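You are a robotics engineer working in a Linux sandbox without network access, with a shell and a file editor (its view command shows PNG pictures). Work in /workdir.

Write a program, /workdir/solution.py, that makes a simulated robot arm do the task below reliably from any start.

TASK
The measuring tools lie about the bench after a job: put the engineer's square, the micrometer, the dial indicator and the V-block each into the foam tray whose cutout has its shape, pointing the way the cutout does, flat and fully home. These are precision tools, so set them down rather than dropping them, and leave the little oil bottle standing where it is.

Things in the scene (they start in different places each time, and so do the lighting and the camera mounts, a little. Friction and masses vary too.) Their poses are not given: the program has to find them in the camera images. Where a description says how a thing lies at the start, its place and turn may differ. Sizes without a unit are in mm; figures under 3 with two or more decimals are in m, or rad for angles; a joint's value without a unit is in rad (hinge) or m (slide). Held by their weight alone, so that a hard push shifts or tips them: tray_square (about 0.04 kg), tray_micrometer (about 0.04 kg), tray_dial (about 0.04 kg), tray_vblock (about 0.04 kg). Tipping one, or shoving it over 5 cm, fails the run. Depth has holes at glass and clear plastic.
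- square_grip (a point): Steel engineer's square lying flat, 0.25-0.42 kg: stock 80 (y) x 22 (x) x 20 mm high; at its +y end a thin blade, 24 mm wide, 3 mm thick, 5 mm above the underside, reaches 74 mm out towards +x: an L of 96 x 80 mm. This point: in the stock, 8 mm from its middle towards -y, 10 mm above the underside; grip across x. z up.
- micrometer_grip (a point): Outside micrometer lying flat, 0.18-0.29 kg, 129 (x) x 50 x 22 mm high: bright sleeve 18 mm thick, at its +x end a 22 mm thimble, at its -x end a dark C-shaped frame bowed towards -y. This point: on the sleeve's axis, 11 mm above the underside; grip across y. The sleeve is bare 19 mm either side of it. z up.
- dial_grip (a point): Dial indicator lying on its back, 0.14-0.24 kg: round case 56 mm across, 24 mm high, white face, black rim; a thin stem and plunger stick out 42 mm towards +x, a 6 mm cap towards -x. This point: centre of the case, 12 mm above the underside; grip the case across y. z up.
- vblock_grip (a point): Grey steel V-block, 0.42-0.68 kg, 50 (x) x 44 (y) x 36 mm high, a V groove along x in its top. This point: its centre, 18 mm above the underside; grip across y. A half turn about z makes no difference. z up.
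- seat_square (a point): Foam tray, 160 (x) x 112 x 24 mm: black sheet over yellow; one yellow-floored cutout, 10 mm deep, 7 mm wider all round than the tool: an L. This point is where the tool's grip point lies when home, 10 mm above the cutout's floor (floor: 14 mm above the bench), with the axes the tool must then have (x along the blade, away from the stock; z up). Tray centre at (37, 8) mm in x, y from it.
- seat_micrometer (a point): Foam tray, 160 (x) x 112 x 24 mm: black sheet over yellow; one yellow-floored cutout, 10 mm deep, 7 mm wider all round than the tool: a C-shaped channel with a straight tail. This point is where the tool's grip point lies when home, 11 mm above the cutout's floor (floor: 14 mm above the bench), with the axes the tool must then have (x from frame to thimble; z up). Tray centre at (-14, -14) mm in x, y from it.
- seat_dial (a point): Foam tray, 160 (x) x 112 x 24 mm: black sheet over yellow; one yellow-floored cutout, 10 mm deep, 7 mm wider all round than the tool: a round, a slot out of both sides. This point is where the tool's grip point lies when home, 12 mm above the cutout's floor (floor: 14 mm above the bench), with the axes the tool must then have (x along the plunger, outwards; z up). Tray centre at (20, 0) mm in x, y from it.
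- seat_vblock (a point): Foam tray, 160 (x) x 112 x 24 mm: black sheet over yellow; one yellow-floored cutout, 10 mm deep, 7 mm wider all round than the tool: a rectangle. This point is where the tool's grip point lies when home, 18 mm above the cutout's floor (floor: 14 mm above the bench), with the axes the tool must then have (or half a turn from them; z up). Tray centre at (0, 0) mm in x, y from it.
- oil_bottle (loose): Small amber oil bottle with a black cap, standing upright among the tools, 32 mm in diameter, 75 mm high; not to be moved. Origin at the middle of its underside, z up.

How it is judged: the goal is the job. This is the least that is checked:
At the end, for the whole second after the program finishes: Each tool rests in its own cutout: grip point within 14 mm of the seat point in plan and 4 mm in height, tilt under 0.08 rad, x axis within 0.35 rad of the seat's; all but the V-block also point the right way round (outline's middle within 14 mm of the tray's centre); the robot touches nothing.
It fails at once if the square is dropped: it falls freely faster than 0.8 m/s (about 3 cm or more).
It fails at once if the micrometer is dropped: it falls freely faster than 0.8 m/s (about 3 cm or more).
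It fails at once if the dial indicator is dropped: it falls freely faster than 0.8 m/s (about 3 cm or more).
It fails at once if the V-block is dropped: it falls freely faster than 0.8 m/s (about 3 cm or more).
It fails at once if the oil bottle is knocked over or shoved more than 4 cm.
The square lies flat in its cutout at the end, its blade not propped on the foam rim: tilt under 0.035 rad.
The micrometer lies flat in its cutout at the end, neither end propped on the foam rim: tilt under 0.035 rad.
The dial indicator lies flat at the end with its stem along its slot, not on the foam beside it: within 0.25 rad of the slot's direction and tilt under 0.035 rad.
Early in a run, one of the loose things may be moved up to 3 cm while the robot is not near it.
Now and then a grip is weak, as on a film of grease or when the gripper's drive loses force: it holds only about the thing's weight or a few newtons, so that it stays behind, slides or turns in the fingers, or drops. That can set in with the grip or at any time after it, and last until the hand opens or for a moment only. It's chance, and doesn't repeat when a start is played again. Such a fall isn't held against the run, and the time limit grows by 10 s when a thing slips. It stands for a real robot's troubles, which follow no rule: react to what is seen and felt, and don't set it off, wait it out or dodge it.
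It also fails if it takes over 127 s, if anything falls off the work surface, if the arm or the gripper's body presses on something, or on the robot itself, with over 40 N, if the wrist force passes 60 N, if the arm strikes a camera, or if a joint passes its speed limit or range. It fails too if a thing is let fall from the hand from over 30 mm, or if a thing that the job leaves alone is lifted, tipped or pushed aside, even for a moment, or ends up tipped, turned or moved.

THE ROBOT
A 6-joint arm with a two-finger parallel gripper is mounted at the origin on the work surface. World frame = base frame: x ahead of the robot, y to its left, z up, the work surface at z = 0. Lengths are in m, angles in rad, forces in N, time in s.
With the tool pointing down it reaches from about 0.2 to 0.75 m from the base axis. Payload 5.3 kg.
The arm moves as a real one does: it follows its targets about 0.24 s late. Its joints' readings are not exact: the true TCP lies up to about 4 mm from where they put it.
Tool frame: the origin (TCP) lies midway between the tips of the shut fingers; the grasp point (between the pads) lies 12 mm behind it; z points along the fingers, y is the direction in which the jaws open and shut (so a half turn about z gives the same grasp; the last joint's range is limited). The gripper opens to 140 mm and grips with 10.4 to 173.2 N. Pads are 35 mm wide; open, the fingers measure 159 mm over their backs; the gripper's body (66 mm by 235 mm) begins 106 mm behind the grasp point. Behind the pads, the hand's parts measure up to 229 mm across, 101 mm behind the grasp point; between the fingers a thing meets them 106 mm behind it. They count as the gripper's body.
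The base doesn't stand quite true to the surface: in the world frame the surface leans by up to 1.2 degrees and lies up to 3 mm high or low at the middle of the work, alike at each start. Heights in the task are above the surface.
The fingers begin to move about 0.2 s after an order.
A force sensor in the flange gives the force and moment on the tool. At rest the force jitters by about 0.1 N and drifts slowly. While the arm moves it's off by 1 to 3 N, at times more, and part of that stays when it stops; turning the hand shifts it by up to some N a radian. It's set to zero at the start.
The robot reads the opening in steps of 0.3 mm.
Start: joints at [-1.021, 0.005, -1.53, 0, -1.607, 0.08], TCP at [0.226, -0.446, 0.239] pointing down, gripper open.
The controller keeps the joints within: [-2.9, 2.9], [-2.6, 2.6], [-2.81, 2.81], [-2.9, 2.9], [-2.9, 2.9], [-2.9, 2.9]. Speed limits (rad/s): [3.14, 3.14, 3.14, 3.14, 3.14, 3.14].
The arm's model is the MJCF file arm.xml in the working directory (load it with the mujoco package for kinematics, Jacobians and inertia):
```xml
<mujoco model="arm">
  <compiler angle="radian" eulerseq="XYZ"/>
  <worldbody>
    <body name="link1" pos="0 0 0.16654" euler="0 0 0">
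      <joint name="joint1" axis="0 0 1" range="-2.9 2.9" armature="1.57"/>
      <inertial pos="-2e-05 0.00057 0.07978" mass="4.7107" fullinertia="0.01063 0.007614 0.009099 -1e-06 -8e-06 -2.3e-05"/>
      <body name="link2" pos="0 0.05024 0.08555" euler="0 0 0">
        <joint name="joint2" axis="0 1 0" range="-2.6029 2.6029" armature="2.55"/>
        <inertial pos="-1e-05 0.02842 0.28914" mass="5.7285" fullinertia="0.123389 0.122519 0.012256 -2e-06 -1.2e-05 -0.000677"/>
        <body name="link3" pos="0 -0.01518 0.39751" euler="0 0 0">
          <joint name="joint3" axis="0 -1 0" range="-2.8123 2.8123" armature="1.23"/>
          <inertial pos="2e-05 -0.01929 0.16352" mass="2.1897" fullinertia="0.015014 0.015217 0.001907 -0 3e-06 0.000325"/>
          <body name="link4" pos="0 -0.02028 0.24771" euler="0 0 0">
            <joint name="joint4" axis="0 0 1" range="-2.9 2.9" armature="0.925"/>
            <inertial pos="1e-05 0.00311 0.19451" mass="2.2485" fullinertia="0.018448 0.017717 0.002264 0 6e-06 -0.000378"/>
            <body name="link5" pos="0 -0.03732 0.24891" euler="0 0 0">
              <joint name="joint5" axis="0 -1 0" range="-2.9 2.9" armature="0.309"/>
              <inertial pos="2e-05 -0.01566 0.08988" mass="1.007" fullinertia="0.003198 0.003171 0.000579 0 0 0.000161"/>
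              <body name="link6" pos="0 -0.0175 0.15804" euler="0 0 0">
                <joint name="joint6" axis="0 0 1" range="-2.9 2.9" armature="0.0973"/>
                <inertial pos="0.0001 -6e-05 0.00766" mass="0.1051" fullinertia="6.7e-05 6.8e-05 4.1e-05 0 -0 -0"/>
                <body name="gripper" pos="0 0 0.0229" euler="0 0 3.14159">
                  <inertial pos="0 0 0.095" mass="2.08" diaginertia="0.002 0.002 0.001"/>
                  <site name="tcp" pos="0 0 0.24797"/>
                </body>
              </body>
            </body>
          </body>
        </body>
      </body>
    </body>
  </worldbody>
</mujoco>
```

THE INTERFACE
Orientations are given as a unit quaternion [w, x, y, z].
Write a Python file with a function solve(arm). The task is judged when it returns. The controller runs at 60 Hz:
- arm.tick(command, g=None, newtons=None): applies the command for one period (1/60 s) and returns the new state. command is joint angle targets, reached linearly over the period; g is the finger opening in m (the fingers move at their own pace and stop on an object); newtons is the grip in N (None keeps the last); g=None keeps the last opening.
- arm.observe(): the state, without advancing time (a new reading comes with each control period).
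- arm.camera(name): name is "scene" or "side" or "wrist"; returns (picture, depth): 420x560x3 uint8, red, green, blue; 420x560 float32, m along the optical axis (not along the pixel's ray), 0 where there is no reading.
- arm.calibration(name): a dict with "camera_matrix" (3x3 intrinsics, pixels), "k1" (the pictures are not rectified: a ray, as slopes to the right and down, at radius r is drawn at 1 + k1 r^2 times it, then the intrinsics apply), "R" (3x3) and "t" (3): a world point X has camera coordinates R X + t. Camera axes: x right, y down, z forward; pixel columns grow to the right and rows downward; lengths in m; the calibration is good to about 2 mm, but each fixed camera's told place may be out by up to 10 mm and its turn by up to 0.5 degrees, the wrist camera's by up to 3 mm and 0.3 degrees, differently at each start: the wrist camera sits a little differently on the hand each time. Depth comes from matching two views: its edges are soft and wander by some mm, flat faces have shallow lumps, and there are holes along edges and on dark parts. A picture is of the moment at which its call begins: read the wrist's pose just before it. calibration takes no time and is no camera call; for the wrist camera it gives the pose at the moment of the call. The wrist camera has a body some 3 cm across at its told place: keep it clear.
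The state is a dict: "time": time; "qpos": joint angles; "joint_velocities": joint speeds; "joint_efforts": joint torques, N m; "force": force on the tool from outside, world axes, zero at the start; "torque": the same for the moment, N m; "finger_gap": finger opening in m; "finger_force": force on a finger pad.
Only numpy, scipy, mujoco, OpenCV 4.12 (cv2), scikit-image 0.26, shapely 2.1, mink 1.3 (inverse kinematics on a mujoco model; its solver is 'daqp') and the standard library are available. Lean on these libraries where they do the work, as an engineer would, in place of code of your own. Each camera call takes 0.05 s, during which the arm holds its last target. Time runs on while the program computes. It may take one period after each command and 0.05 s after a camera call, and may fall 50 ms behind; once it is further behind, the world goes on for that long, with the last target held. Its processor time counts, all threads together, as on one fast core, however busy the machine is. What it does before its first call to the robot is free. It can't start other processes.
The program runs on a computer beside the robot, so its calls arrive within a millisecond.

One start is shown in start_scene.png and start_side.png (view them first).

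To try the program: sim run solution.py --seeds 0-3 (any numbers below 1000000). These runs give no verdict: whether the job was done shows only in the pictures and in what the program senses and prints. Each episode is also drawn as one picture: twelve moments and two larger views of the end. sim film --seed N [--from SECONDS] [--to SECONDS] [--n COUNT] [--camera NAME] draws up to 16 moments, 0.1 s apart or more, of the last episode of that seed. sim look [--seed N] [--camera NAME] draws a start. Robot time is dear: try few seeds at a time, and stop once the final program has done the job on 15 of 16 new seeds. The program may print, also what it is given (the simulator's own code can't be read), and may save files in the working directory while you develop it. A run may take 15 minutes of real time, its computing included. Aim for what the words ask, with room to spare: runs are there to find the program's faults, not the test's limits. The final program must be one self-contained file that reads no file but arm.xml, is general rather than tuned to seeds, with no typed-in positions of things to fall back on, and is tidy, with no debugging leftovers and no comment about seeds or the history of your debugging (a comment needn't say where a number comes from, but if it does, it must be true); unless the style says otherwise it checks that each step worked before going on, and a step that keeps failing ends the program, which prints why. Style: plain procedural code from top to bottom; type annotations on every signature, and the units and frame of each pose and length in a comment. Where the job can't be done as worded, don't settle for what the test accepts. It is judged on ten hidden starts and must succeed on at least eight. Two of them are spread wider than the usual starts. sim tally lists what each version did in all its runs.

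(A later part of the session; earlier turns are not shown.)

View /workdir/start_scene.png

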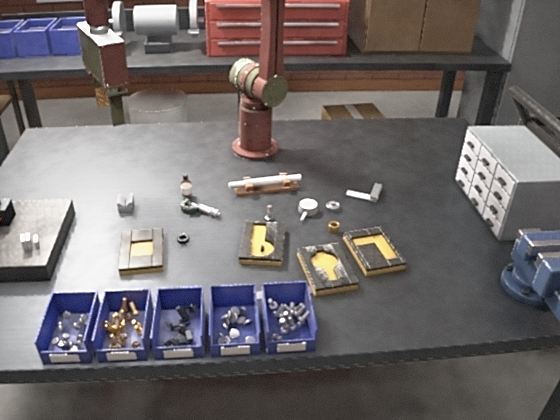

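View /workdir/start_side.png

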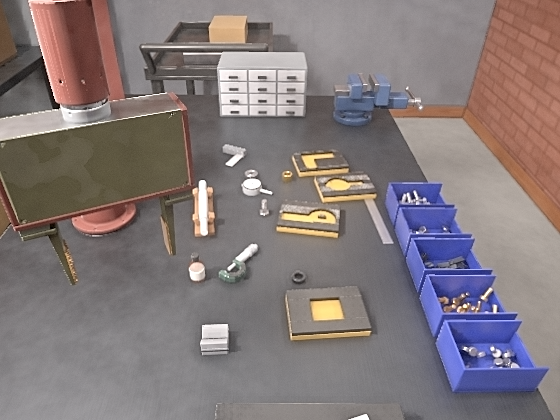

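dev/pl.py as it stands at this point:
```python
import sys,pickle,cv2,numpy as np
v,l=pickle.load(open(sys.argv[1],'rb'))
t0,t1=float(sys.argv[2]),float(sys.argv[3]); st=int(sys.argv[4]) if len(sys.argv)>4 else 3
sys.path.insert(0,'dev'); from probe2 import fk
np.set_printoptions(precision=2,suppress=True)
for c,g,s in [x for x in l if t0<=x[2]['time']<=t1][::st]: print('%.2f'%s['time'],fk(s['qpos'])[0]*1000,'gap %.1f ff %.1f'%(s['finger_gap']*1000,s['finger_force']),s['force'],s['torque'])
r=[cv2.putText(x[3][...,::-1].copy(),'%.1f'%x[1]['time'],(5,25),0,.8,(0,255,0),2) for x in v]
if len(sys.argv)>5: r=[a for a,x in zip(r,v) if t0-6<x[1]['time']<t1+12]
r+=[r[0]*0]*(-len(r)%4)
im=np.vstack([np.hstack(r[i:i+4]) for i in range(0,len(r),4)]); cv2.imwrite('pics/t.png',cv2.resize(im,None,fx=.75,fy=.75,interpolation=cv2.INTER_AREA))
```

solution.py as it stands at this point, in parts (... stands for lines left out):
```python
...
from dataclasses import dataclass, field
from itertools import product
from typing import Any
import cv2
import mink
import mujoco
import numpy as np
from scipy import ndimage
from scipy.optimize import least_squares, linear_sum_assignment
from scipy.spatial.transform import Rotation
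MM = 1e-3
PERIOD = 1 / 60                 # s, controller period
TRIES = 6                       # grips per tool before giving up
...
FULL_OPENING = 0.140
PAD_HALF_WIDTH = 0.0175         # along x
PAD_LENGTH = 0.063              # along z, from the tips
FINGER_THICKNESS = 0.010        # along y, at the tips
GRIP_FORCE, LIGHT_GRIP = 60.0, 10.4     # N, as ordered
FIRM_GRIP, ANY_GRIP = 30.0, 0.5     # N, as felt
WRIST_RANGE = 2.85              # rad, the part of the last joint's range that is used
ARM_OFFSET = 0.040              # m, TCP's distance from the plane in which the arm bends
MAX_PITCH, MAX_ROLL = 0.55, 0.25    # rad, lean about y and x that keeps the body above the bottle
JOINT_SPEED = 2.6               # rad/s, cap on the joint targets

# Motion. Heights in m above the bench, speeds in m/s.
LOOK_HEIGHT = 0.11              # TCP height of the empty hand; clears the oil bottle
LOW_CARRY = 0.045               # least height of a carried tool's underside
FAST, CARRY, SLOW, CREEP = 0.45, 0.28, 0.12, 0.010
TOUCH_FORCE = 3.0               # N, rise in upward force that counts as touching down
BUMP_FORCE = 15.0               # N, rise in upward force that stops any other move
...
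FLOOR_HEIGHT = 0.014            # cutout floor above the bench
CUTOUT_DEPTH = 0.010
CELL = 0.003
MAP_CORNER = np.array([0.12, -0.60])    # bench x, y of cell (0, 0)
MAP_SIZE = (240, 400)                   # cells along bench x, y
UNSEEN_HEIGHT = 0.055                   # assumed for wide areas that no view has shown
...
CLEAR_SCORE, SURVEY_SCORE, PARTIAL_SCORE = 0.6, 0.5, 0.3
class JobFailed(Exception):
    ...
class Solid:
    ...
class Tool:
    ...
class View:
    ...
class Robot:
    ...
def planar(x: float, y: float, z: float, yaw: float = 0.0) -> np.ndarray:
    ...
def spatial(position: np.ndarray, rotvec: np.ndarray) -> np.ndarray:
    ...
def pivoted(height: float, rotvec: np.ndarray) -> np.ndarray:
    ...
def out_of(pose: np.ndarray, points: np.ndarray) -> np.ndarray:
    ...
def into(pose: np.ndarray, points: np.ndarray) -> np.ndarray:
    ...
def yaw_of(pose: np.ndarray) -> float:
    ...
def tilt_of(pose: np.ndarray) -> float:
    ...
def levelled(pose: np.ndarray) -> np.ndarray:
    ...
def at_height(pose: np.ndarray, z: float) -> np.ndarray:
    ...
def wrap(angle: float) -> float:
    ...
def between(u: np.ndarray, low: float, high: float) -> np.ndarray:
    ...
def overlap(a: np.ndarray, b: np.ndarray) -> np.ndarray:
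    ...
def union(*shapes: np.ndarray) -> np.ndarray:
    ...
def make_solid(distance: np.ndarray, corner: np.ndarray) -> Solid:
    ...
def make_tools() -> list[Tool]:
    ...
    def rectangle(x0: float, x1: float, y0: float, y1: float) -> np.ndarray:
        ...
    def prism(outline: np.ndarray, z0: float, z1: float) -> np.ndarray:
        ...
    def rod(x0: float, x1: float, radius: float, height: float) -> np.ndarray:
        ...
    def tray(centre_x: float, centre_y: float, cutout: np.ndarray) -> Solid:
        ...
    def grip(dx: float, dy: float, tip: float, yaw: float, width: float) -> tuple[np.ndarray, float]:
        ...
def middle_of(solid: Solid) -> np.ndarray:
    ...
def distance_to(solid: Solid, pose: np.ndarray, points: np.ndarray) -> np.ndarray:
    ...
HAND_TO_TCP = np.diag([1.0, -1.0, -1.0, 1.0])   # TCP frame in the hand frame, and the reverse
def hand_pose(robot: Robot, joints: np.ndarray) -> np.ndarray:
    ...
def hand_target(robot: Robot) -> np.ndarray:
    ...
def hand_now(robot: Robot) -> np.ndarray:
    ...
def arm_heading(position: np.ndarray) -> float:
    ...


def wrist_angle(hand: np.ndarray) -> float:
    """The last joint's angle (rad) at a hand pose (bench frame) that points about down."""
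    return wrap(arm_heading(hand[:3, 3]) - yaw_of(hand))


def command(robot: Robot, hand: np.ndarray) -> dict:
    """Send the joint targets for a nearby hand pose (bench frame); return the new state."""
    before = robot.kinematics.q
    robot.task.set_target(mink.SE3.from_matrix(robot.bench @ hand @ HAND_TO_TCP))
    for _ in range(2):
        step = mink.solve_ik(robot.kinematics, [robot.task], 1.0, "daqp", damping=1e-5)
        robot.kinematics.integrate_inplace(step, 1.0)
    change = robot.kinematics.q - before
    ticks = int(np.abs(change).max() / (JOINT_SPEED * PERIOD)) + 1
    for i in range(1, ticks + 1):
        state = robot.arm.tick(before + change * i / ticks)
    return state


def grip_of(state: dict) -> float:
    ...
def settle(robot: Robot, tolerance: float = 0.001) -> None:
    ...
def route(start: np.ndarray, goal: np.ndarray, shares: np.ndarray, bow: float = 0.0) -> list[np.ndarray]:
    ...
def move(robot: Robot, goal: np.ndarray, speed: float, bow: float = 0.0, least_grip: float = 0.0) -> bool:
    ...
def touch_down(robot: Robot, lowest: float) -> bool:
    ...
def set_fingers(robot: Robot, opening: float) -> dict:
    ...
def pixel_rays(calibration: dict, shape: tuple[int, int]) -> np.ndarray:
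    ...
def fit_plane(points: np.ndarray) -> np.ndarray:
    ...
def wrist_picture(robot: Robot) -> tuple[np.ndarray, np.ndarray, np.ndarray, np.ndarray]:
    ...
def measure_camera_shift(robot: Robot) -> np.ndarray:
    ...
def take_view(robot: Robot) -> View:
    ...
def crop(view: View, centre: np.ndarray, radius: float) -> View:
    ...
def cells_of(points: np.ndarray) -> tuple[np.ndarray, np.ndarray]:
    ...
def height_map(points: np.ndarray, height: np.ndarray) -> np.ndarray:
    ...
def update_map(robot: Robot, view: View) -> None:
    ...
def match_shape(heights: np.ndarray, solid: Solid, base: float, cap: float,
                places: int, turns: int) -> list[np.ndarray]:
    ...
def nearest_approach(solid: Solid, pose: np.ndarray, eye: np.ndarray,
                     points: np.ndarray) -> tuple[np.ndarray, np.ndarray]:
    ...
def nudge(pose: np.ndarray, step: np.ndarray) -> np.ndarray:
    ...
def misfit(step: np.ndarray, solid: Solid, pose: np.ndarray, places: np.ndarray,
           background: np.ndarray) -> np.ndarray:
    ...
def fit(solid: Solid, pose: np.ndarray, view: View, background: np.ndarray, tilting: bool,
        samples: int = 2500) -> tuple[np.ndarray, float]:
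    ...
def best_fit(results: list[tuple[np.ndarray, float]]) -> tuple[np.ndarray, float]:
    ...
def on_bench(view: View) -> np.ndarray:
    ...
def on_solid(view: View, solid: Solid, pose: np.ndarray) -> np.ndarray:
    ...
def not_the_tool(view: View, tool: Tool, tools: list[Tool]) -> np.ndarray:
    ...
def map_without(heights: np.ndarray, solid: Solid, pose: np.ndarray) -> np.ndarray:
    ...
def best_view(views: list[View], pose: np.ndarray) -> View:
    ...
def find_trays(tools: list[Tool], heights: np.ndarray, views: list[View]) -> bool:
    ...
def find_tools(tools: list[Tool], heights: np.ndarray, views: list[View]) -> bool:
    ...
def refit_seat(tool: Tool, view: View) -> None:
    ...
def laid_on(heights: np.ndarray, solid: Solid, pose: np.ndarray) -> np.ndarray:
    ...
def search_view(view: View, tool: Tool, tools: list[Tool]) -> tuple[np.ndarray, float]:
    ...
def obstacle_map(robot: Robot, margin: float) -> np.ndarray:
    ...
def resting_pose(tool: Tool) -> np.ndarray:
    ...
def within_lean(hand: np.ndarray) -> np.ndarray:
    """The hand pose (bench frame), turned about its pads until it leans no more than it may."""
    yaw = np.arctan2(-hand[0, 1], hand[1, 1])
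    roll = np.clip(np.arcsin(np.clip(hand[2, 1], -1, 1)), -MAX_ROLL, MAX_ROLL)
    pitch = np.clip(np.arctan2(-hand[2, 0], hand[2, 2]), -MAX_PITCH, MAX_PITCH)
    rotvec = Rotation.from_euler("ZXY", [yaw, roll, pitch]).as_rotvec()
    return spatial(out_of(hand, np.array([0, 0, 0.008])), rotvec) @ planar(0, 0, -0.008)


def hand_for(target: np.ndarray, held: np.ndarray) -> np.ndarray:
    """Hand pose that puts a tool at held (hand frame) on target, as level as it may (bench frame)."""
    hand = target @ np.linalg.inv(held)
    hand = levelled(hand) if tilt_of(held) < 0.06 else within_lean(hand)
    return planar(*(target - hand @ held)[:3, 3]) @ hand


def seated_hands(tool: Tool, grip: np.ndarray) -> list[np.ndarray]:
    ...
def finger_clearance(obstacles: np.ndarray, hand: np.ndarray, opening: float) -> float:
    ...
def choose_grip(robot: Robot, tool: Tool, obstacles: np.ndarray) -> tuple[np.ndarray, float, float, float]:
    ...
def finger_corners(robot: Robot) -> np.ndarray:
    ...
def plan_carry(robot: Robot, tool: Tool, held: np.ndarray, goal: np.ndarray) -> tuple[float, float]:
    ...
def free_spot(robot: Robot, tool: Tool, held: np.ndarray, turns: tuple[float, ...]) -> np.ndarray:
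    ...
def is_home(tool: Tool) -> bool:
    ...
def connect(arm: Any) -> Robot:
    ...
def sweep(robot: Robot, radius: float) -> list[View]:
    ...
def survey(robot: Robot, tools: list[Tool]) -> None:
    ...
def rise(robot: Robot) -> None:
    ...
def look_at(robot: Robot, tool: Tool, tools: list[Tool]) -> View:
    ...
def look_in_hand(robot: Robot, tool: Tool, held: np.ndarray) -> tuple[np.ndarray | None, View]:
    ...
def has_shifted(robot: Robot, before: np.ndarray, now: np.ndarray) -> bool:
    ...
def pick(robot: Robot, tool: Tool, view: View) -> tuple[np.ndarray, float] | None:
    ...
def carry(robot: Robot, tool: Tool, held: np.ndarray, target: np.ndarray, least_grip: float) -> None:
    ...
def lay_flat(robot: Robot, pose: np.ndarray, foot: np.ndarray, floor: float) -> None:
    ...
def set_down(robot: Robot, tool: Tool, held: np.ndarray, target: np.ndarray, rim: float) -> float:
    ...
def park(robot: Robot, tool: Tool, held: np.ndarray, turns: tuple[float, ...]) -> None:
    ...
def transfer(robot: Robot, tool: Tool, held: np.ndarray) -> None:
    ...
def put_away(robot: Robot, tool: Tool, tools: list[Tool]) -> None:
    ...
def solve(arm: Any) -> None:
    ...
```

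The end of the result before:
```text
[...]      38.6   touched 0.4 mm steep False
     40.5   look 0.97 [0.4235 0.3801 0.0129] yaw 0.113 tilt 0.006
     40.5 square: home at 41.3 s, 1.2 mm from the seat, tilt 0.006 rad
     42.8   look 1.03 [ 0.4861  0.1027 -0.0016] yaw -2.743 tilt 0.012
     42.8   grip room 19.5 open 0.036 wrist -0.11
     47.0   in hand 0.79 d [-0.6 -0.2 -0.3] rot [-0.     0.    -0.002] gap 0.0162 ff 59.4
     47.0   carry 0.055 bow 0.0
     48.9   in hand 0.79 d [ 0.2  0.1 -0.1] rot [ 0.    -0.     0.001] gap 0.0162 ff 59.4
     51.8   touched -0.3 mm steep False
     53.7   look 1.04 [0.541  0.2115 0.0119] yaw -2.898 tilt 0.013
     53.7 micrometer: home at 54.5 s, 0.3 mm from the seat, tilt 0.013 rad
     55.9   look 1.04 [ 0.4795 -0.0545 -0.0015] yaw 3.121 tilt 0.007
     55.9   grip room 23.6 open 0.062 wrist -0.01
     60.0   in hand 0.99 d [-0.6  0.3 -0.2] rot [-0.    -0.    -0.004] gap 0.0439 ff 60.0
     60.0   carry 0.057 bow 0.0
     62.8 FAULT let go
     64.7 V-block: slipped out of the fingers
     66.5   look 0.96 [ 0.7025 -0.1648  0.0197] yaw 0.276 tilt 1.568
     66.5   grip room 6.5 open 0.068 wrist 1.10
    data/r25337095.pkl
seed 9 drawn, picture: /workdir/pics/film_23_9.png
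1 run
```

```bash
cd /workdir; sim tally | tail -8; python dev/pl.py data/r25337095.pkl 66.5 72 6 1
```

View /workdir/pics/film_23_9.png

```text
version 5, dev/faultA.py: 1 runs, on seeds 6; peak wrist force 7 N, highest fall 0 mm, largest shift of a thing to be left alone 0 mm
version 6, dev/faultB.py: 1 runs, on seeds 9; peak wrist force 36 N, highest fall 2 mm, largest shift of a thing to be left alone 0 mm
version 7, dev/faultC.py: 1 runs, on seeds 8; peak wrist force 10 N, highest fall 10 mm, largest shift of a thing to be left alone 0 mm
version 8, dev/faultB.py: 1 runs, on seeds 6; peak wrist force 7 N, highest fall 4 mm, largest shift of a thing to be left alone 0 mm
version 9, dev/faultD.py: 1 runs, on seeds 7; peak wrist force 7 N, highest fall 3 mm, largest shift of a thing to be left alone 0 mm
version 10, dev/faultC.py: 2 runs, on seeds 5; peak wrist force 7 N, highest fall 6 mm, largest shift of a thing to be left alone 0 mm
version 11, dev/faultD.py: 1 runs, on seeds 9; peak wrist force 90 N, highest fall 2 mm, largest shift of a thing to be left alone 0 mm
The program as it stands hasn't run.
68.78 [ 697.25 -136.98  107.14] gap 139.9 ff 0.0 [-1.07  2.54 -0.75] [-0.05 -0.04 -0.04]
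68.88 [ 697.26 -136.98  107.14] gap 139.9 ff 0.0 [-1.09  2.72 -0.79] [-0.05 -0.04 -0.04]
68.98 [ 697.08 -136.96  107.15] gap 139.0 ff 0.0 [-0.12  2.72 -1.12] [-0.07 -0.15 -0.04]
69.08 [ 696.47 -136.87  109.56] gap 117.0 ff 0.0 [-2.04  2.81 -0.07] [-0.03  0.06 -0.02]
69.18 [ 698.43 -137.57  111.73] gap 87.8 ff 0.0 [-1.82  2.96 -1.04] [ 0.07 -0.02 -0.02]
69.28 [ 700.18 -141.89  111.72] gap 70.6 ff 0.0 [-2.37  2.41 -0.75] [ 0.03 -0.05 -0.02]
69.38 [ 703.03 -149.82  111.18] gap 68.4 ff 0.0 [-2.35  4.47 -1.62] [ 0.14 -0.17 -0.03]
69.48 [ 706.63 -161.8   110.14] gap 68.1 ff 0.0 [-1.05  2.83  0.17] [-0.18 -0.38 -0.02]
69.58 [ 709.76 -170.1   107.95] gap 68.1 ff 0.0 [ 0.49  1.93 -0.36] [-0.2  -0.46 -0.02]
69.68 [ 712.68 -177.34  106.2 ] gap 68.1 ff 0.0 [1.03 0.88 0.43] [-0.35 -0.74 -0.04]
69.78 [ 710.14 -182.64  102.44] gap 68.1 ff 0.0 [-1.61  0.49 -2.25] [-0.46 -0.49  0.  ]
69.88 [ 710.35 -186.35  102.3 ] gap 68.1 ff 0.0 [-0.81  0.94 -1.13] [-0.5  -0.58  0.01]
69.98 [ 710.61 -188.17  102.42] gap 68.1 ff 0.0 [ 1.13  0.4  -0.3 ] [-0.51 -0.73 -0.03]
70.08 [ 703.54 -187.82   99.92] gap 68.1 ff 0.0 [ 2.29 -0.12 -0.35] [-0.52 -0.82 -0.04]
70.18 [ 688.37 -185.73   94.2 ] gap 68.1 ff 0.0 [-2.38  1.58 -0.4 ] [-0.41 -0.29  0.04]
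70.28 [ 683.02 -185.61   90.93] gap 68.1 ff 0.0 [-0.06  1.01  0.86] [-0.44 -0.55 -0.01]
70.38 [ 687.9  -187.14   88.74] gap 68.1 ff 0.0 [-0.33  0.9  -2.16] [-0.56 -0.68  0.02]
70.48 [ 694.36 -188.76   90.97] gap 68.1 ff 0.0 [ 1.38  0.34 -1.53] [-0.54 -0.83 -0.05]
70.58 [ 695.87 -189.46   93.64] gap 68.1 ff 0.0 [ 2.8   0.07 -1.63] [-0.63 -0.97 -0.06]
70.68 [ 689.64 -187.6    95.66] gap 68.1 ff 0.0 [-1.63  1.65  0.17] [-0.46 -0.38  0.02]
70.78 [ 686.32 -187.19   94.14] gap 68.1 ff 0.0 [-3.98  1.84 -0.04] [-0.43 -0.15  0.07]
70.88 [ 690.17 -188.08   90.78] gap 68.1 ff 0.0 [ 0.04  1.09 -1.57] [-0.65 -0.69 -0.  ]
70.98 [ 695.39 -187.99   89.91] gap 68.1 ff 0.0 [ 1.74  1.01 -1.45] [-0.59 -0.84 -0.05]
71.08 [ 693.19 -188.57   89.06] gap 68.1 ff 0.0 [-0.24  0.63 -1.48] [-0.64 -0.64  0.01]
71.18 [ 691.42 -189.68   89.89] gap 68.1 ff 0.0 [-7.43  2.75 -3.84] [-0.43  0.04  0.14]
71.28 [ 697.18 -193.76   92.93] gap 68.1 ff 0.0 [ 1.03 -0.84  0.17] [-0.68 -0.63  0.01]
71.38 [ 697.91 -193.97   93.96] gap 68.1 ff 0.0 [1.61 0.28 0.39] [-0.64 -0.79 -0.04]
71.48 [ 689.12 -192.1    90.96] gap 68.1 ff 0.0 [ 2.76 -0.03 -0.42] [-0.65 -0.85 -0.08]
71.58 [ 667.57 -188.23   84.38] gap 68.1 ff 0.0 [ 3.22  0.19 -1.13] [-0.65 -0.88 -0.07]
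71.68 [ 632.59 -182.22   74.62] gap 68.1 ff 0.0 [ 2.21  1.31 -1.14] [-0.64 -0.89 -0.06]
71.78 [ 584.49 -174.24   62.12] gap 68.1 ff 0.0 [ 1.36  0.6  -1.59] [-0.57 -0.81 -0.05]
71.88 [ 539.79 -167.29   51.1 ] gap 68.1 ff 0.0 [-10.86   3.46  -2.93] [-0.34  0.37  0.16]
71.98 [ 534.15 -167.15   49.02] gap 68.1 ff 0.0 [-11.19   2.36  -2.4 ] [-0.37  0.49  0.2 ]
```

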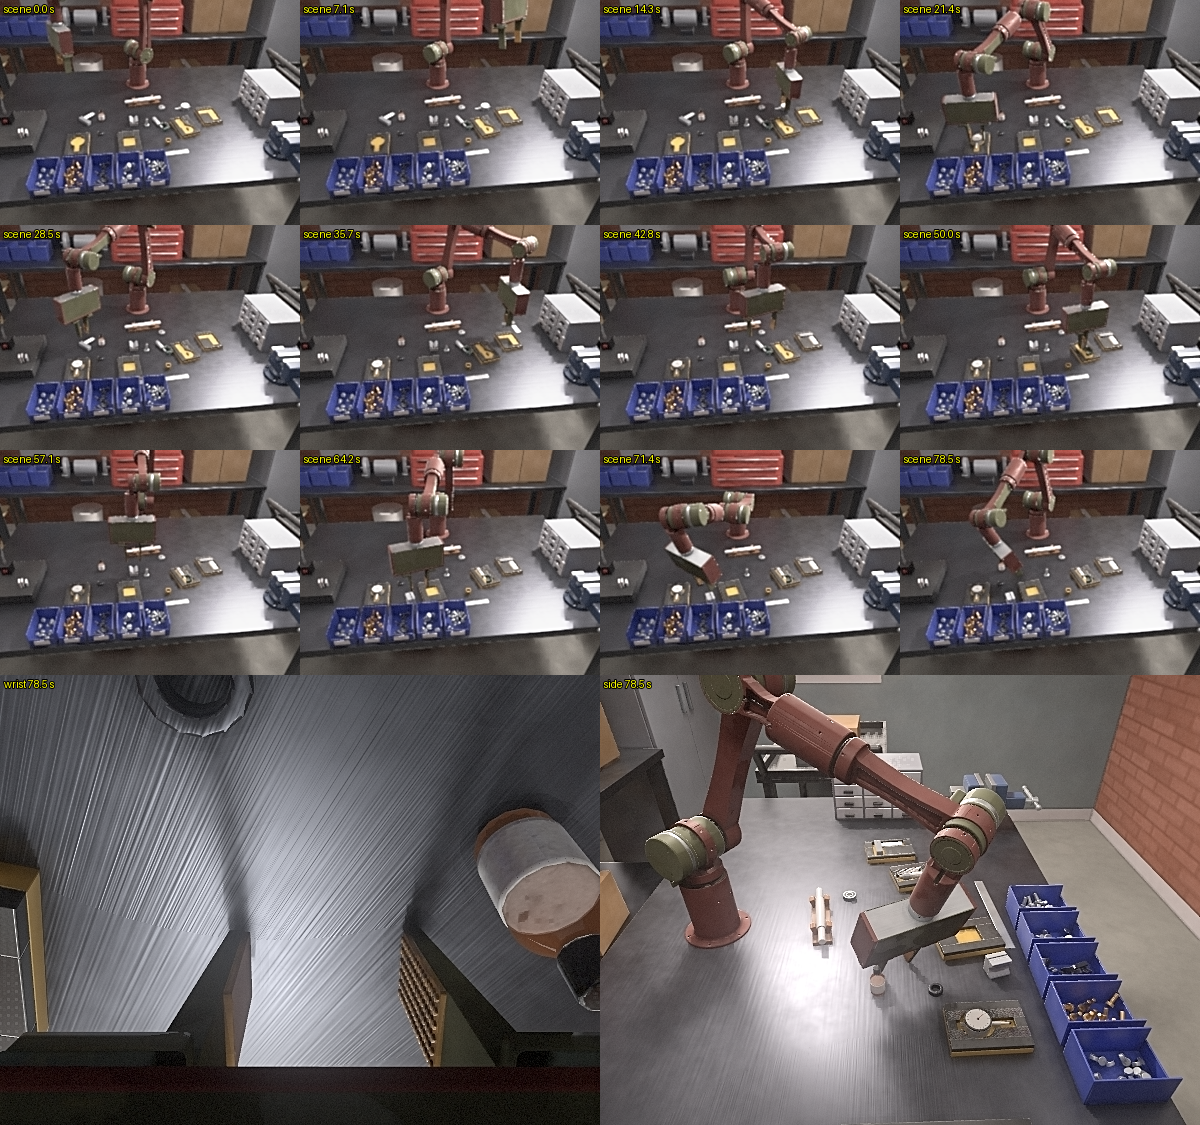

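```bash
cd /workdir; python - <<'E'
exec(open('dev/ed.py').read())
rep("JOINT_SPEED = 2.6 ","SHOULDER_HEIGHT = 0.252         # m above the base\nWRIST_TO_TCP = 0.429            # m\nMAX_STRETCH = 0.875             # m, shoulder to wrist, with the elbow still a little bent\nJOINT_SPEED = 2.6 ")
rep("def command(",'''def within_reach(hand: np.ndarray) -> bool:
    """Whether the arm reaches a hand pose (bench frame) without straightening or folding up."""
    wrist = out_of(hand, np.array([0, 0, WRIST_TO_TCP])) - [0, 0, SHOULDER_HEIGHT]
    return bool(np.linalg.norm(wrist) < MAX_STRETCH and np.hypot(*wrist[:2]) > 0.12)


def command(''')
rep("""    before = robot.kinematics.q
""","""    if not within_reach(hand):
        raise JobFailed("the hand would have to go out of the arm's reach")
    before = robot.kinematics.q
""")
section("    rotvec = Rotation.from_euler(\"ZXY\"","def hand_for(",'''    for share in np.linspace(1, 0, 11):
        rotvec = Rotation.from_euler("ZXY", [yaw, share * roll, share * pitch]).as_rotvec()
        leaning = spatial(out_of(hand, np.array([0, 0, 0.008])), rotvec) @ planar(0, 0, -0.008)
        if within_reach(planar(0, 0, 0.03) @ leaning @ planar(0, 0, 0.12)):     # with room to draw back
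            break
    return leaning


''')
save()
E
sim run dev/faultD.py --seeds 9 >/tmp/o; head -2 /tmp/o; grep -A40 FAULT /tmp/o
```

```text
seed 9: ran (97.25 s, 14.38 s of it while the program computed)
  peaks (forces smoothed over 0.04 s; joint_speed as a share of its limit): {'wrist_N': 7.72, 'joint_speed': 0.75}
     62.7 FAULT let go
     64.7 V-block: slipped out of the fingers
     66.4   seat 0.75 [-4.5 15.9 -2.1] 0.153
     66.4   look 0.96 [ 0.7027 -0.1648  0.0196] yaw -2.866 tilt 1.566
     66.4   grip room 23.5 open 0.068 wrist 1.10
     72.9    [0.92, 0.9]
     72.9   in hand 0.92 d [ 1.   1.1 -0.3] rot [-0.003 -0.    -0.001] gap 0.0496 ff 60.0
     72.9 V-block: has fallen over, righting it on the bench
     72.9   carry 0.076 bow 0.0
     76.0    [1.03, 0.99]
     76.0   in hand 1.03 d [ 2.3 -0.6 -4.5] rot [0.004 0.    0.001] gap 0.0496 ff 60.0
     78.3   touched -0.1 mm steep True
     84.3   look 1.03 [ 0.5231 -0.1647 -0.0017] yaw -2.872 tilt 0.004
     84.3   grip room 25.0 open 0.062 wrist -0.50
     88.4    [0.98, 0.94]
     88.4   in hand 0.98 d [-0.7 -0.1 -0.2] rot [ 0.     0.    -0.001] gap 0.0439 ff 60.0
     88.4   carry 0.057 bow 0.0
     90.5    [0.98, 0.94]
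     90.5   in hand 0.98 d [-0. -0. -0.] rot [-0.    -0.     0.001] gap 0.0439 ff 60.0
     90.5   seat 0.48 [-0.6  0.1  0.3] -0.003
     93.3   touched -0.0 mm steep False
     95.1   seat 0.75 [0.2 0.2 0. ] -0.004
     95.1   look 1.04 [ 0.655  -0.0714  0.0117] yaw -2.946 tilt 0.008
     95.1 V-block: home at 95.8 s, 1.2 mm from the seat, tilt 0.008 rad
     95.1 all four tools are home
    data/r25453749.pkl
seed 9 drawn, picture: /workdir/pics/film_24_9.png
1 run
```

```bash
cd /workdir; cp solution.py dev/solution_dbg.py; sed -i '/#DBG/d' solution.py; awk 'length>120{print FILENAME": "FNR}' solution.py; wc -l solution.py; sed -n 1,110p solution.py; sed -n '/^# -* planning/,$p' solution.py
```

```text
1100 solution.py
"""Put the square, micrometer, dial indicator and V-block into their foam trays.

The wrist camera surveys the bench, and solid models of the tools and trays are fitted to
its depth pictures. Each tool is then looked at closely, gripped, carried low, lined up
with its cutout from one picture showing both, lowered until it touches, let go and checked.

Units: m, rad, N and s, unless a comment says mm. A pose is a 4x4 matrix. Frames:
  world  the robot's base frame.
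  bench  the world frame levelled to the work surface, which is its plane z = 0.
  hand   at the TCP: x towards the wrist camera, y across the jaws, z up the fingers.
  tool   the task's axes for the tool, origin on the underside below the grip point.
  seat   a tray's own frame: where the tool frame lies when the tool is home.
"""
from dataclasses import dataclass, field
from itertools import product
from typing import Any

import cv2
import mink
import mujoco
import numpy as np
from scipy import ndimage
from scipy.optimize import least_squares, linear_sum_assignment
from scipy.spatial.transform import Rotation

MM = 1e-3
PERIOD = 1 / 60                 # s, controller period
TRIES = 6                       # grips per tool before giving up

# The hand. Lengths in m, hand frame.
FULL_OPENING = 0.140
PAD_HALF_WIDTH = 0.0175         # along x
PAD_LENGTH = 0.063              # along z, from the tips
FINGER_THICKNESS = 0.010        # along y, at the tips
GRIP_FORCE, LIGHT_GRIP = 60.0, 10.4     # N, as ordered
FIRM_GRIP, ANY_GRIP = 30.0, 0.5     # N, as felt
WRIST_RANGE = 2.85              # rad, the part of the last joint's range that is used
ARM_OFFSET = 0.040              # m, TCP's distance from the plane in which the arm bends
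MAX_PITCH, MAX_ROLL = 0.55, 0.25    # rad, lean about y and x that keeps the body above the bottle
SHOULDER_HEIGHT = 0.252         # m above the base
WRIST_TO_TCP = 0.429            # m
MAX_STRETCH = 0.875             # m, shoulder to wrist, with the elbow still a little bent
JOINT_SPEED = 2.6               # rad/s, cap on the joint targets

# Motion. Heights in m above the bench, speeds in m/s.
LOOK_HEIGHT = 0.11              # TCP height of the empty hand; clears the oil bottle
LOW_CARRY = 0.045               # least height of a carried tool's underside
FAST, CARRY, SLOW, CREEP = 0.45, 0.28, 0.12, 0.010
TOUCH_FORCE = 3.0               # N, rise in upward force that counts as touching down
BUMP_FORCE = 15.0               # N, rise in upward force that stops any other move

# The trays, and the height map of the bench. Lengths in m.
FLOOR_HEIGHT = 0.014            # cutout floor above the bench
CUTOUT_DEPTH = 0.010
CELL = 0.003
MAP_CORNER = np.array([0.12, -0.60])    # bench x, y of cell (0, 0)
MAP_SIZE = (240, 400)                   # cells along bench x, y
UNSEEN_HEIGHT = 0.055                   # assumed for wide areas that no view has shown

# Least fit scores (see fit) for a thing in plain sight, a small one far off, one behind the hand.
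CLEAR_SCORE, SURVEY_SCORE, PARTIAL_SCORE = 0.6, 0.5, 0.3


class JobFailed(Exception):
    """A step kept failing; the message says which."""


@dataclass
class Solid:
    """A rigid thing's shape in its own (tool or seat) frame."""
    distance: np.ndarray        # m, signed distance to the surface on a 1 mm grid
    corner: np.ndarray          # m, position of the grid's first node
    top: np.ndarray             # m, n x 3 points on the upper surface, 1 mm apart in plan
    body: np.ndarray            # m, n x 3 sparse points throughout the solid


@dataclass
class Tool:
    """A tool, its tray, the ways to grip it, and where the two were last seen."""
    name: str
    solid: Solid
    tray: Solid
    grips: list[tuple[np.ndarray, float]]   # hand pose in the tool frame, width (m); best first
    turns: tuple[float, ...] = (0.0,)       # rad, turns about z that make no difference
    tumbles: tuple[np.ndarray, ...] = ()    # fallen-over poses (tool frame) it can be righted from
    pose: np.ndarray = field(default_factory=np.identity(4).copy)   # tool frame in bench frame
    seat: np.ndarray = field(default_factory=np.identity(4).copy)   # seat frame in bench frame


@dataclass
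class View:
    """One wrist depth picture without the hand's own parts."""
    points: np.ndarray          # m, n x 3, bench frame
    height: np.ndarray          # m, each point's height over the surface as this picture sees it
    area: np.ndarray            # m^2, area that each point's pixel covers
    eye: np.ndarray             # m, camera position, bench frame
    hand: np.ndarray            # hand pose, bench frame


@dataclass
class Robot:
    """The arm and what is known about it and the bench."""
    arm: Any
    kinematics: mink.Configuration      # holds the joint targets last sent
    task: mink.FrameTask
    rays: np.ndarray            # rows x columns x 3, wrist pixel rays at unit depth, camera frame
    camera_shift: np.ndarray    # m, hand frame, correction to the wrist camera's told place
    bench: np.ndarray           # bench frame in the world frame
    heights: np.ndarray         # m above the bench per map cell, NaN where never seen

# ---------------------------------------------------------------- planning

def obstacle_map(robot: Robot, margin: float) -> np.ndarray:
    """The height map (m) widened by margin (m), and by more round tall things such as the bottle."""
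    heights = ndimage.median_filter(np.nan_to_num(robot.heights), 2)
    heights[ndimage.minimum_filter(np.isnan(robot.heights), 17)] = UNSEEN_HEIGHT
    tall = np.where(heights > 0.058, np.maximum(heights, 0.078), 0).astype(np.float32)
    widened = []
    for layer, reach in ((heights.astype(np.float32), margin), (tall, margin + 0.025)):
        size = 2 * round(reach / CELL) + 1
        widened.append(cv2.dilate(layer, cv2.getStructuringElement(cv2.MORPH_ELLIPSE, (size, size))))
    return np.maximum(*widened)


def resting_pose(tool: Tool) -> np.ndarray:
    """The tool's pose (bench frame), made level if its tilt is within the error of the fit."""
    return levelled(tool.pose) if tilt_of(tool.pose) < 0.05 else tool.pose


def within_lean(hand: np.ndarray) -> np.ndarray:
    """The hand pose (bench frame), turned about its pads until it leans no more than it may."""
    yaw = np.arctan2(-hand[0, 1], hand[1, 1])
    roll = np.clip(np.arcsin(np.clip(hand[2, 1], -1, 1)), -MAX_ROLL, MAX_ROLL)
    pitch = np.clip(np.arctan2(-hand[2, 0], hand[2, 2]), -MAX_PITCH, MAX_PITCH)
    for share in np.linspace(1, 0, 11):
        rotvec = Rotation.from_euler("ZXY", [yaw, share * roll, share * pitch]).as_rotvec()
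        leaning = spatial(out_of(hand, np.array([0, 0, 0.008])), rotvec) @ planar(0, 0, -0.008)
        if within_reach(planar(0, 0, 0.03) @ leaning @ planar(0, 0, 0.12)):     # with room to draw back
            break
    return leaning


def hand_for(target: np.ndarray, held: np.ndarray) -> np.ndarray:
    """Hand pose that puts a tool at held (hand frame) on target, as level as it may (bench frame)."""
    hand = target @ np.linalg.inv(held)
    hand = levelled(hand) if tilt_of(held) < 0.06 else within_lean(hand)
    return planar(*(target - hand @ held)[:3, 3]) @ hand


def seated_hands(tool: Tool, grip: np.ndarray) -> list[np.ndarray]:
    """The hand poses (bench frame) within the wrist's range that seat a tool held by grip (tool frame)."""
    hands = [tool.seat @ planar(0, 0, 0, turn) @ grip for turn in tool.turns]
    return [hand for hand in hands if abs(wrist_angle(hand)) < WRIST_RANGE - 0.03]


def finger_clearance(obstacles: np.ndarray, hand: np.ndarray, opening: float) -> float:
    """Room (m) between obstacle points (m) and the open fingers coming down to hand (bench frame)."""
    x, y, z = into(hand, obstacles).T
    outside = opening / 2 + FINGER_THICKNESS + 0.12 * np.maximum(z, 0)
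    room = overlap(np.abs(x) - PAD_HALF_WIDTH, np.abs(y) - outside)[z > -1 * MM]
    return float(np.partition(np.r_[room, np.ones(9)], 8)[8])


def choose_grip(robot: Robot, tool: Tool, obstacles: np.ndarray) -> tuple[np.ndarray, float, float, float]:
    """Hand pose (bench frame), tool width, finger opening and room to the obstacle points (all m).

    Room for the fingers counts most, then being able to reach the seat with the same grip,
    then the tool's preferred grips, a wide opening and little wrist travel.
    """
    wrist = wrist_angle(hand_target(robot))
    choices, costs = [], []
    for (rank, (grip, width)), flip in product(enumerate(tool.grips), (0, np.pi)):
        grip = grip @ planar(0, 0, 0, flip)
        wanted = resting_pose(tool) @ grip
        hand = within_lean(wanted)
        if abs(wrist_angle(hand)) > WRIST_RANGE:
            continue
        askew = max(abs(wanted[2, 1]) - MAX_ROLL, 0)
        turning = min((abs(wrist_angle(end) - wrist_angle(hand)) for end in seated_hands(tool, grip)), default=14)
        for play in (9, 6, 4):      # mm between each pad and the tool
            room = finger_clearance(obstacles, hand, width + 2 * play * MM)
            choices.append((hand, width, width + 2 * play * MM, room))
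            costs.append(200 * askew - 20 * min(room / MM, 0) - 4 * min(room / MM, 5) + turning
                         + 5 * min(rank, 1) + rank - 0.8 * play + abs(wrist_angle(hand) - wrist) / 2)
    return choices[int(np.argmin(costs))]


def finger_corners(robot: Robot) -> np.ndarray:
    """The outer corners (m, hand frame) of the two finger tips at their present opening."""
    outside = robot.arm.observe()["finger_gap"] / 2 + FINGER_THICKNESS
    return np.array(list(product((-PAD_HALF_WIDTH, PAD_HALF_WIDTH), (-outside, outside), (0.0,))))


def plan_carry(robot: Robot, tool: Tool, held: np.ndarray, goal: np.ndarray) -> tuple[float, float]:
    """TCP height and sideways bow (m) of a low, clear way to goal (bench frame) for a tool at held (hand frame)."""
    obstacles = obstacle_map(robot, 0.018)
    body = np.vstack([out_of(held, tool.solid.body[::3]), finger_corners(robot)])
    start = hand_target(robot)
    plans = []
    for bow in (0.0, 0.05, -0.05, 0.10, -0.10):
        hands = route(start, goal, np.linspace(0, 1, 40), bow)
        highest = max(obstacles[cells_of(out_of(hand, body))].max() for hand in hands)
        if bow == 0 or all(0.3 < np.hypot(*hand[:2, 3]) < 0.7 for hand in hands[10:30]):
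            plans.append((max(LOW_CARRY, highest + 0.015) - body[:, 2].min(), bow))
    return plans[int(np.argmin([height + 0.15 * abs(bow) for height, bow in plans]))]


def free_spot(robot: Robot, tool: Tool, held: np.ndarray, turns: tuple[float, ...]) -> np.ndarray:
    """The nearest clear tool pose on the bench (bench frame), turned by one of turns (rad).

    held is the tool's pose in the hand frame.
    """
    obstacles = obstacle_map(robot, 0.025)
    here = hand_target(robot) @ held
    steps = np.array(list(product(np.arange(-0.3, 0.31, 0.02), repeat=2)))
    for dx, dy in steps[np.argsort(np.hypot(*steps.T))]:
        for turn in turns:
            spot = planar(here[0, 3] + dx, here[1, 3] + dy, 0, yaw_of(here) + turn)
            cells = cells_of(out_of(spot, tool.solid.top[::7]))
            if (0.33 < np.hypot(*spot[:2, 3]) < 0.68 and obstacles[cells].max() < 0.006
                    and abs(wrist_angle(hand_for(spot, held))) < WRIST_RANGE):
                return spot
    raise JobFailed(f"no free place on the bench to put the {tool.name} down")


def is_home(tool: Tool) -> bool:
    """Whether the tool was last seen flat on its cutout's floor and inside its walls."""
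    lying = np.linalg.inv(tool.seat) @ tool.pose
    body = out_of(planar(*lying[:2, 3], 0, yaw_of(lying)), tool.solid.body)
    body[:, 2] = CUTOUT_DEPTH / 2
    inside = distance_to(tool.tray, np.identity(4), body).min() > -1.5 * MM
    return bool(inside and np.hypot(*lying[:2, 3]) < 0.012 and abs(lying[2, 3]) < 0.003 and tilt_of(lying) < 0.05)


# ---------------------------------------------------------------- the job

def connect(arm: Any) -> Robot:
    """Set up the arm's model, calibrate the wrist camera on the fingers and level the bench frame."""
    kinematics = mink.Configuration(mujoco.MjModel.from_xml_path("arm.xml"))
    kinematics.update(arm.observe()["qpos"])
    robot = Robot(arm, kinematics, mink.FrameTask("tcp", "site", 1.0, 1.0),
                  pixel_rays(arm.calibration("wrist"), (420, 560)),
                  np.zeros(3), np.identity(4), np.full(MAP_SIZE, np.nan))
    robot.camera_shift = measure_camera_shift(robot)
    return robot


def sweep(robot: Robot, radius: float) -> list[View]:
    """Views of the whole work area, from an arc of radius (m) round the robot's base."""
    robot.arm.tick(robot.kinematics.q, 0.0, GRIP_FORCE)
    headings = np.array([-0.72, -0.24, 0.24, 0.72]) * -np.sign(hand_target(robot)[1, 3])
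    views = []
    for heading in headings:
        hand = planar(0, 0, 0, heading) @ spatial(np.array([radius, 0, 0.43]), np.array([0, -0.2, 0]))
        if not move(robot, hand, FAST):
            raise JobFailed("the hand bumped into something during the survey")
        settle(robot, 0.01)
        views.append(take_view(robot))
    robot.arm.tick(robot.kinematics.q, FULL_OPENING)
    return views


def survey(robot: Robot, tools: list[Tool]) -> None:
    """Level the bench frame, map the bench and find every tray and tool."""
    cells = MAP_CORNER + CELL * np.moveaxis(np.indices(MAP_SIZE), 0, -1)
    views: list[View] = []
    for radius in (0.54, 0.44, 0.60):       # m
        views = sweep(robot, radius) + views
        a, b, c = fit_plane(np.vstack([view.points[on_bench(view)][::50] for view in views]))
        level = spatial(np.array([0, 0, c]), np.array([b, -a, 0]))
        robot.bench = robot.bench @ level
        views = [View(into(level, view.points), view.height, view.area, into(level, view.eye),
                      np.linalg.inv(level) @ view.hand) for view in views]
        # Each cell takes its height from the view that looks most nearly straight down on it.
        maps = np.array([height_map(view.points, view.height) for view in views])
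        away = np.array([np.linalg.norm(cells - view.eye[:2], axis=-1) for view in views])
        robot.heights = np.choose(np.where(np.isnan(maps), np.inf, away).argmin(axis=0), maps)
        if find_trays(tools, robot.heights, views) and find_tools(tools, robot.heights, views):
            return
    raise JobFailed("could not find all four trays and tools")


def rise(robot: Robot) -> None:
    """Take the empty hand straight up to where it clears everything, and open it."""
    hand = hand_target(robot)
    if hand[2, 3] < LOOK_HEIGHT - MM:
        move(robot, at_height(hand, LOOK_HEIGHT), CARRY)
    robot.arm.tick(robot.kinematics.q, FULL_OPENING)


def look_at(robot: Robot, tool: Tool, tools: list[Tool]) -> View:
    """Look at the tool from close above, searching if it has gone, and update its pose and seat."""
    for _ in range(4):
        hand = choose_grip(robot, tool, np.empty((0, 3)))[0]
        if not move(robot, at_height(levelled(hand), LOOK_HEIGHT), FAST):
            raise JobFailed(f"the hand bumped into something on its way to the {tool.name}")
        set_fingers(robot, FULL_OPENING)
        settle(robot, 0.002)
        whole = take_view(robot)
        update_map(robot, whole)
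        view = crop(whole, hand[:3, 3], 0.17)
        for other in tools:
            if np.linalg.norm(out_of(other.seat, middle_of(other.tray))[:2] - hand[:2, 3]) < 0.11:
                refit_seat(other, view)
        pose, score = search_view(view, tool, tools)
        if score < CLEAR_SCORE:
            print(f"{tool.name}: not where it was expected, searching")
            wider = [crop(wide, tool.pose[:3, 3], 0.3) for wide in sweep(robot, 0.52)]
            pose, score = best_fit([search_view(wide, tool, tools) for wide in wider])
            tool.pose = pose if score > PARTIAL_SCORE else tool.pose
            continue
        tool.pose = pose
        if np.hypot(*(pose - hand)[:2, 3]) < 0.04:
            return view
    raise JobFailed(f"cannot find the {tool.name} lying the right way up")


def look_in_hand(robot: Robot, tool: Tool, held: np.ndarray) -> tuple[np.ndarray | None, View]:
    """The pose (hand frame) of a tool that was last at held, or None if it has fallen; the view."""
    tool.pose = at_height(hand_now(robot) @ held, 0.0)      # where to look for it if it has
    settle(robot, 0.002)
    view = take_view(robot)
    view = crop(view, view.hand[:3, 3], 0.18)
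    if grip_of(robot.arm.observe()) < ANY_GRIP and set_fingers(robot, 0.0)["finger_gap"] < 4 * MM:
        print(f"{tool.name}: slipped out of the fingers")
        return None, view
    background = on_bench(view) | on_solid(view, tool.tray, tool.seat)
    # The fingers can hide the parts that show a tilt, so a new tilt must fit clearly better.
    pose, score = fit(tool.solid, view.hand @ held, view, background, False)
    results = [(pose, score + 0.04), fit(tool.solid, pose, view, background, True)]
    if best_fit(results)[1] < 0.4:
        for pitch in (-1.2, -0.8, -0.4, 0.4, 0.8, 1.2):     # rad, about the line between the pads
            swung = view.hand @ pivoted(4 * MM, np.array([0, pitch, 0])) @ held
            results.append(fit(tool.solid, swung, view, background, True, 600))
    pose, score = best_fit(results)
    now = np.linalg.inv(view.hand) @ pose
    return (now if score > PARTIAL_SCORE / 2 else held), view


def has_shifted(robot: Robot, before: np.ndarray, now: np.ndarray) -> bool:
    """Whether the grip is weak, or the tool has slid or turned between two poses (hand frame)."""
    return (grip_of(robot.arm.observe()) < FIRM_GRIP or tilt_of(now @ np.linalg.inv(before)) > 0.12
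            or abs((now - before)[2, 3]) > 0.004)


def pick(robot: Robot, tool: Tool, view: View) -> tuple[np.ndarray, float] | None:
    """Grip the tool seen in view. Returns its pose in the hand frame and its width (m), or None."""
    in_cutout = np.hypot(*(tool.pose - tool.seat)[:2, 3]) < 0.02
    ignored = on_bench(view) | on_solid(view, tool.solid, tool.pose)
    if in_cutout:
        ignored |= on_solid(view, tool.tray, tool.seat)
    obstacles = view.points[~ignored & (np.hypot(*(view.points[:, :2] - tool.pose[:2, 3]).T) < 0.11)]
    hand, width, opening, room = choose_grip(robot, tool, obstacles)
    robot.arm.tick(robot.kinematics.q, opening, GRIP_FORCE)
    reached = move(robot, hand @ planar(0, 0, max(LOOK_HEIGHT - 0.02 - hand[2, 3], 0.04) / hand[2, 2]), CARRY)
    set_fingers(robot, opening)
    # Where the fingers might land on something, the last part of the way is felt out.
    last_part = 0.028 if room < 2 * MM else 0.010 if in_cutout else 0.0     # m
    reached = reached and move(robot, planar(0, 0, last_part) @ hand, SLOW)
    settle(robot)
    if reached and last_part:
        touch_down(robot, hand[2, 3])
    for _ in range(2 if reached else 0):
        state = set_fingers(robot, 0.0)
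        if abs(state["finger_gap"] - width) < 6 * MM and grip_of(state) > FIRM_GRIP:
            return np.linalg.inv(hand_now(robot)) @ resting_pose(tool), width
        print(f"{tool.name}: no firm grip")
        set_fingers(robot, opening)
    return None


def carry(robot: Robot, tool: Tool, held: np.ndarray, target: np.ndarray, least_grip: float) -> None:
    """Carry the tool at held (hand frame) to above target (bench frame), while the grip is least_grip (N)."""
    goal = hand_for(target, held)
    height, bow = plan_carry(robot, tool, held, goal)
    start = hand_target(robot)
    if start[2, 3] > height - 3 * MM or move(robot, at_height(start, height), SLOW, least_grip=least_grip):
        move(robot, at_height(goal, height), CARRY, bow, least_grip)


def lay_flat(robot: Robot, pose: np.ndarray, foot: np.ndarray, floor: float) -> None:
    """Tip a tool at pose about the point foot on which it stands until it lies flat on height floor.

    All in m, bench frame. The grip is eased so that the tool can turn between the pads.
    """
    hand, corners = hand_target(robot), finger_corners(robot)
    swing = Rotation.from_matrix(levelled(pose)[:3, :3] @ pose[:3, :3].T).as_rotvec()
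    lever = out_of(hand, np.array([0, 0, 0.006])) - foot
    rest = robot.arm.tick(robot.kinematics.q, 0.0, LIGHT_GRIP)["force"][2]
    for share in np.sin(np.linspace(0, np.pi / 2, 150)) ** 2:
        goal = planar(*Rotation.from_rotvec(share * swing).apply(lever) - lever) @ hand
        if out_of(goal, corners)[:, 2].min() < floor + 0.003 or command(robot, goal)["force"][2] - rest > BUMP_FORCE:
            break
    settle(robot, 0.003)


def set_down(robot: Robot, tool: Tool, held: np.ndarray, target: np.ndarray, rim: float) -> float:
    """Lower the tool at held (hand frame) onto target (bench frame) until it touches.

    rim (m) is how far above the target its surroundings stand. Returns how far (m) short
    of the target it came to rest.
    """
    start = hand_target(robot)
    hand = hand_for(target, held)
    foot = tool.solid.body[out_of(hand @ held, tool.solid.body)[:, 2].argmin()]     # m, tool frame
    steep = tilt_of(hand @ held) > 0.2
    if steep:
        hand = planar(*(out_of(target, foot) - out_of(hand @ held, foot))[:2], 0) @ hand
    lowest = min(out_of(hand @ held, foot)[2], out_of(hand, finger_corners(robot))[:, 2].min() - rim)
    contact = hand[2, 3] + target[2, 3] - lowest        # m, TCP height at which it should touch
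    if np.hypot(*(hand - start)[:2, 3]) > 0.006:
        move(robot, at_height(hand, start[2, 3]), SLOW, least_grip=ANY_GRIP)
    above = at_height(hand, min(contact + max(rim + 0.004, 0.008), start[2, 3]))
    arrived = move(robot, above, SLOW, least_grip=ANY_GRIP)
    settle(robot, 0.003)
    if robot.arm.observe()["finger_gap"] > 4 * MM and (arrived or hand_now(robot)[2, 3] > contact):
        touch_down(robot, contact - 0.004)
    short = hand_now(robot)[2, 3] - contact
    if steep and grip_of(robot.arm.observe()) > ANY_GRIP:
        pose = hand_target(robot) @ held
        lay_flat(robot, pose, out_of(pose, foot), target[2, 3] + rim)
    tool.pose = target
    return short


def park(robot: Robot, tool: Tool, held: np.ndarray, turns: tuple[float, ...]) -> None:
    """Set the tool at held (hand frame) down on a free part of the bench, turned by one of turns (rad)."""
    spot = free_spot(robot, tool, held, turns)
    carry(robot, tool, held, spot, ANY_GRIP)
    now, _ = look_in_hand(robot, tool, held)
    if now is not None:
        set_down(robot, tool, now, spot, 0.0)


def transfer(robot: Robot, tool: Tool, held: np.ndarray) -> None:
    """Take a tool gripped at held (hand frame) to its seat, or else set it down safely."""
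    start, lying = hand_target(robot), tool.pose
    source = at_height(levelled(lying), out_of(lying, tool.solid.body)[:, 2].min())
    move(robot, planar(0, 0, 0.025) @ start, SLOW / 2, least_grip=FIRM_GRIP)
    now, _ = look_in_hand(robot, tool, held)
    if now is None:
        return
    if has_shifted(robot, held, now):
        print(f"{tool.name}: the grip is giving way, putting it back")
        set_down(robot, tool, now, source, CUTOUT_DEPTH if source[2, 3] > 0.005 else 0.0)
        return
    held = now
    robot.heights = map_without(robot.heights, tool.solid, lying)
    if tilt_of(held) > MAX_PITCH:
        print(f"{tool.name}: has fallen over, righting it on the bench")
        park(robot, tool, held, (0.0, 0.8, -0.8))
        return
    grip = levelled(np.linalg.inv(held))
    goals = seated_hands(tool, grip)
    if not goals:
        print(f"{tool.name}: the wrist cannot turn far enough, regripping on the bench")
        park(robot, tool, held, (0.8, -0.8, 1.4, -1.4))
        return

    goal = goals[int(np.argmin([abs(wrist_angle(hand) - wrist_angle(start)) for hand in goals]))]
    turn = np.linalg.inv(tool.seat) @ goal @ np.linalg.inv(grip)    # the tool's pose in the seat frame
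    for _ in range(3):
        carry(robot, tool, held, tool.seat @ turn, FIRM_GRIP)
        now, view = look_in_hand(robot, tool, held)
        if now is None:
            return
        shifted, held = has_shifted(robot, held, now), now
        if np.hypot(*(view.hand @ held - tool.seat)[:2, 3]) < 0.04 and tilt_of(held) < MAX_PITCH:
            refit_seat(tool, view)
            short = set_down(robot, tool, held, tool.seat @ turn, CUTOUT_DEPTH)
            if short < 0.005 or grip_of(robot.arm.observe()) < FIRM_GRIP:
                return
            print(f"{tool.name}: touched down {short / MM:.0f} mm too high, lining up again")
        elif shifted:
            break
    print(f"{tool.name}: cannot be seated with this grip, setting it down")
    park(robot, tool, held, (0.0, 0.5, -0.5))


def put_away(robot: Robot, tool: Tool, tools: list[Tool]) -> None:
    """Grip, move and inspect the tool until it is seen to be home."""
    for attempt in range(TRIES + 1):
        view = look_at(robot, tool, tools)
        if is_home(tool):
            lying = np.linalg.inv(tool.seat) @ tool.pose
            print(f"{tool.name}: home at {robot.arm.observe()['time']:.1f} s, "
                  f"{np.hypot(*lying[:2, 3]) / MM:.1f} mm from the seat, tilt {tilt_of(lying):.3f} rad")
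            return
        if attempt < TRIES:
            gripped = pick(robot, tool, view)
            if gripped:
                held, width = gripped
                transfer(robot, tool, held)
                set_fingers(robot, width + 0.010)
            rise(robot)
    raise JobFailed(f"the {tool.name} is still not home after {TRIES} grips")


def solve(arm: Any) -> None:
    """Do the job with the given arm."""
    cv2.setNumThreads(1)
    tools = make_tools()
    try:
        robot = connect(arm)
        survey(robot, tools)
        waiting = list(tools)
        while waiting:
            hand = hand_target(robot)
            nearest = np.argmin([np.hypot(*(tool.pose - hand)[:2, 3]) for tool in waiting])
            put_away(robot, waiting.pop(nearest), tools)
        print("all four tools are home")
    except JobFailed as failure:
        print("stopped:", failure)
```

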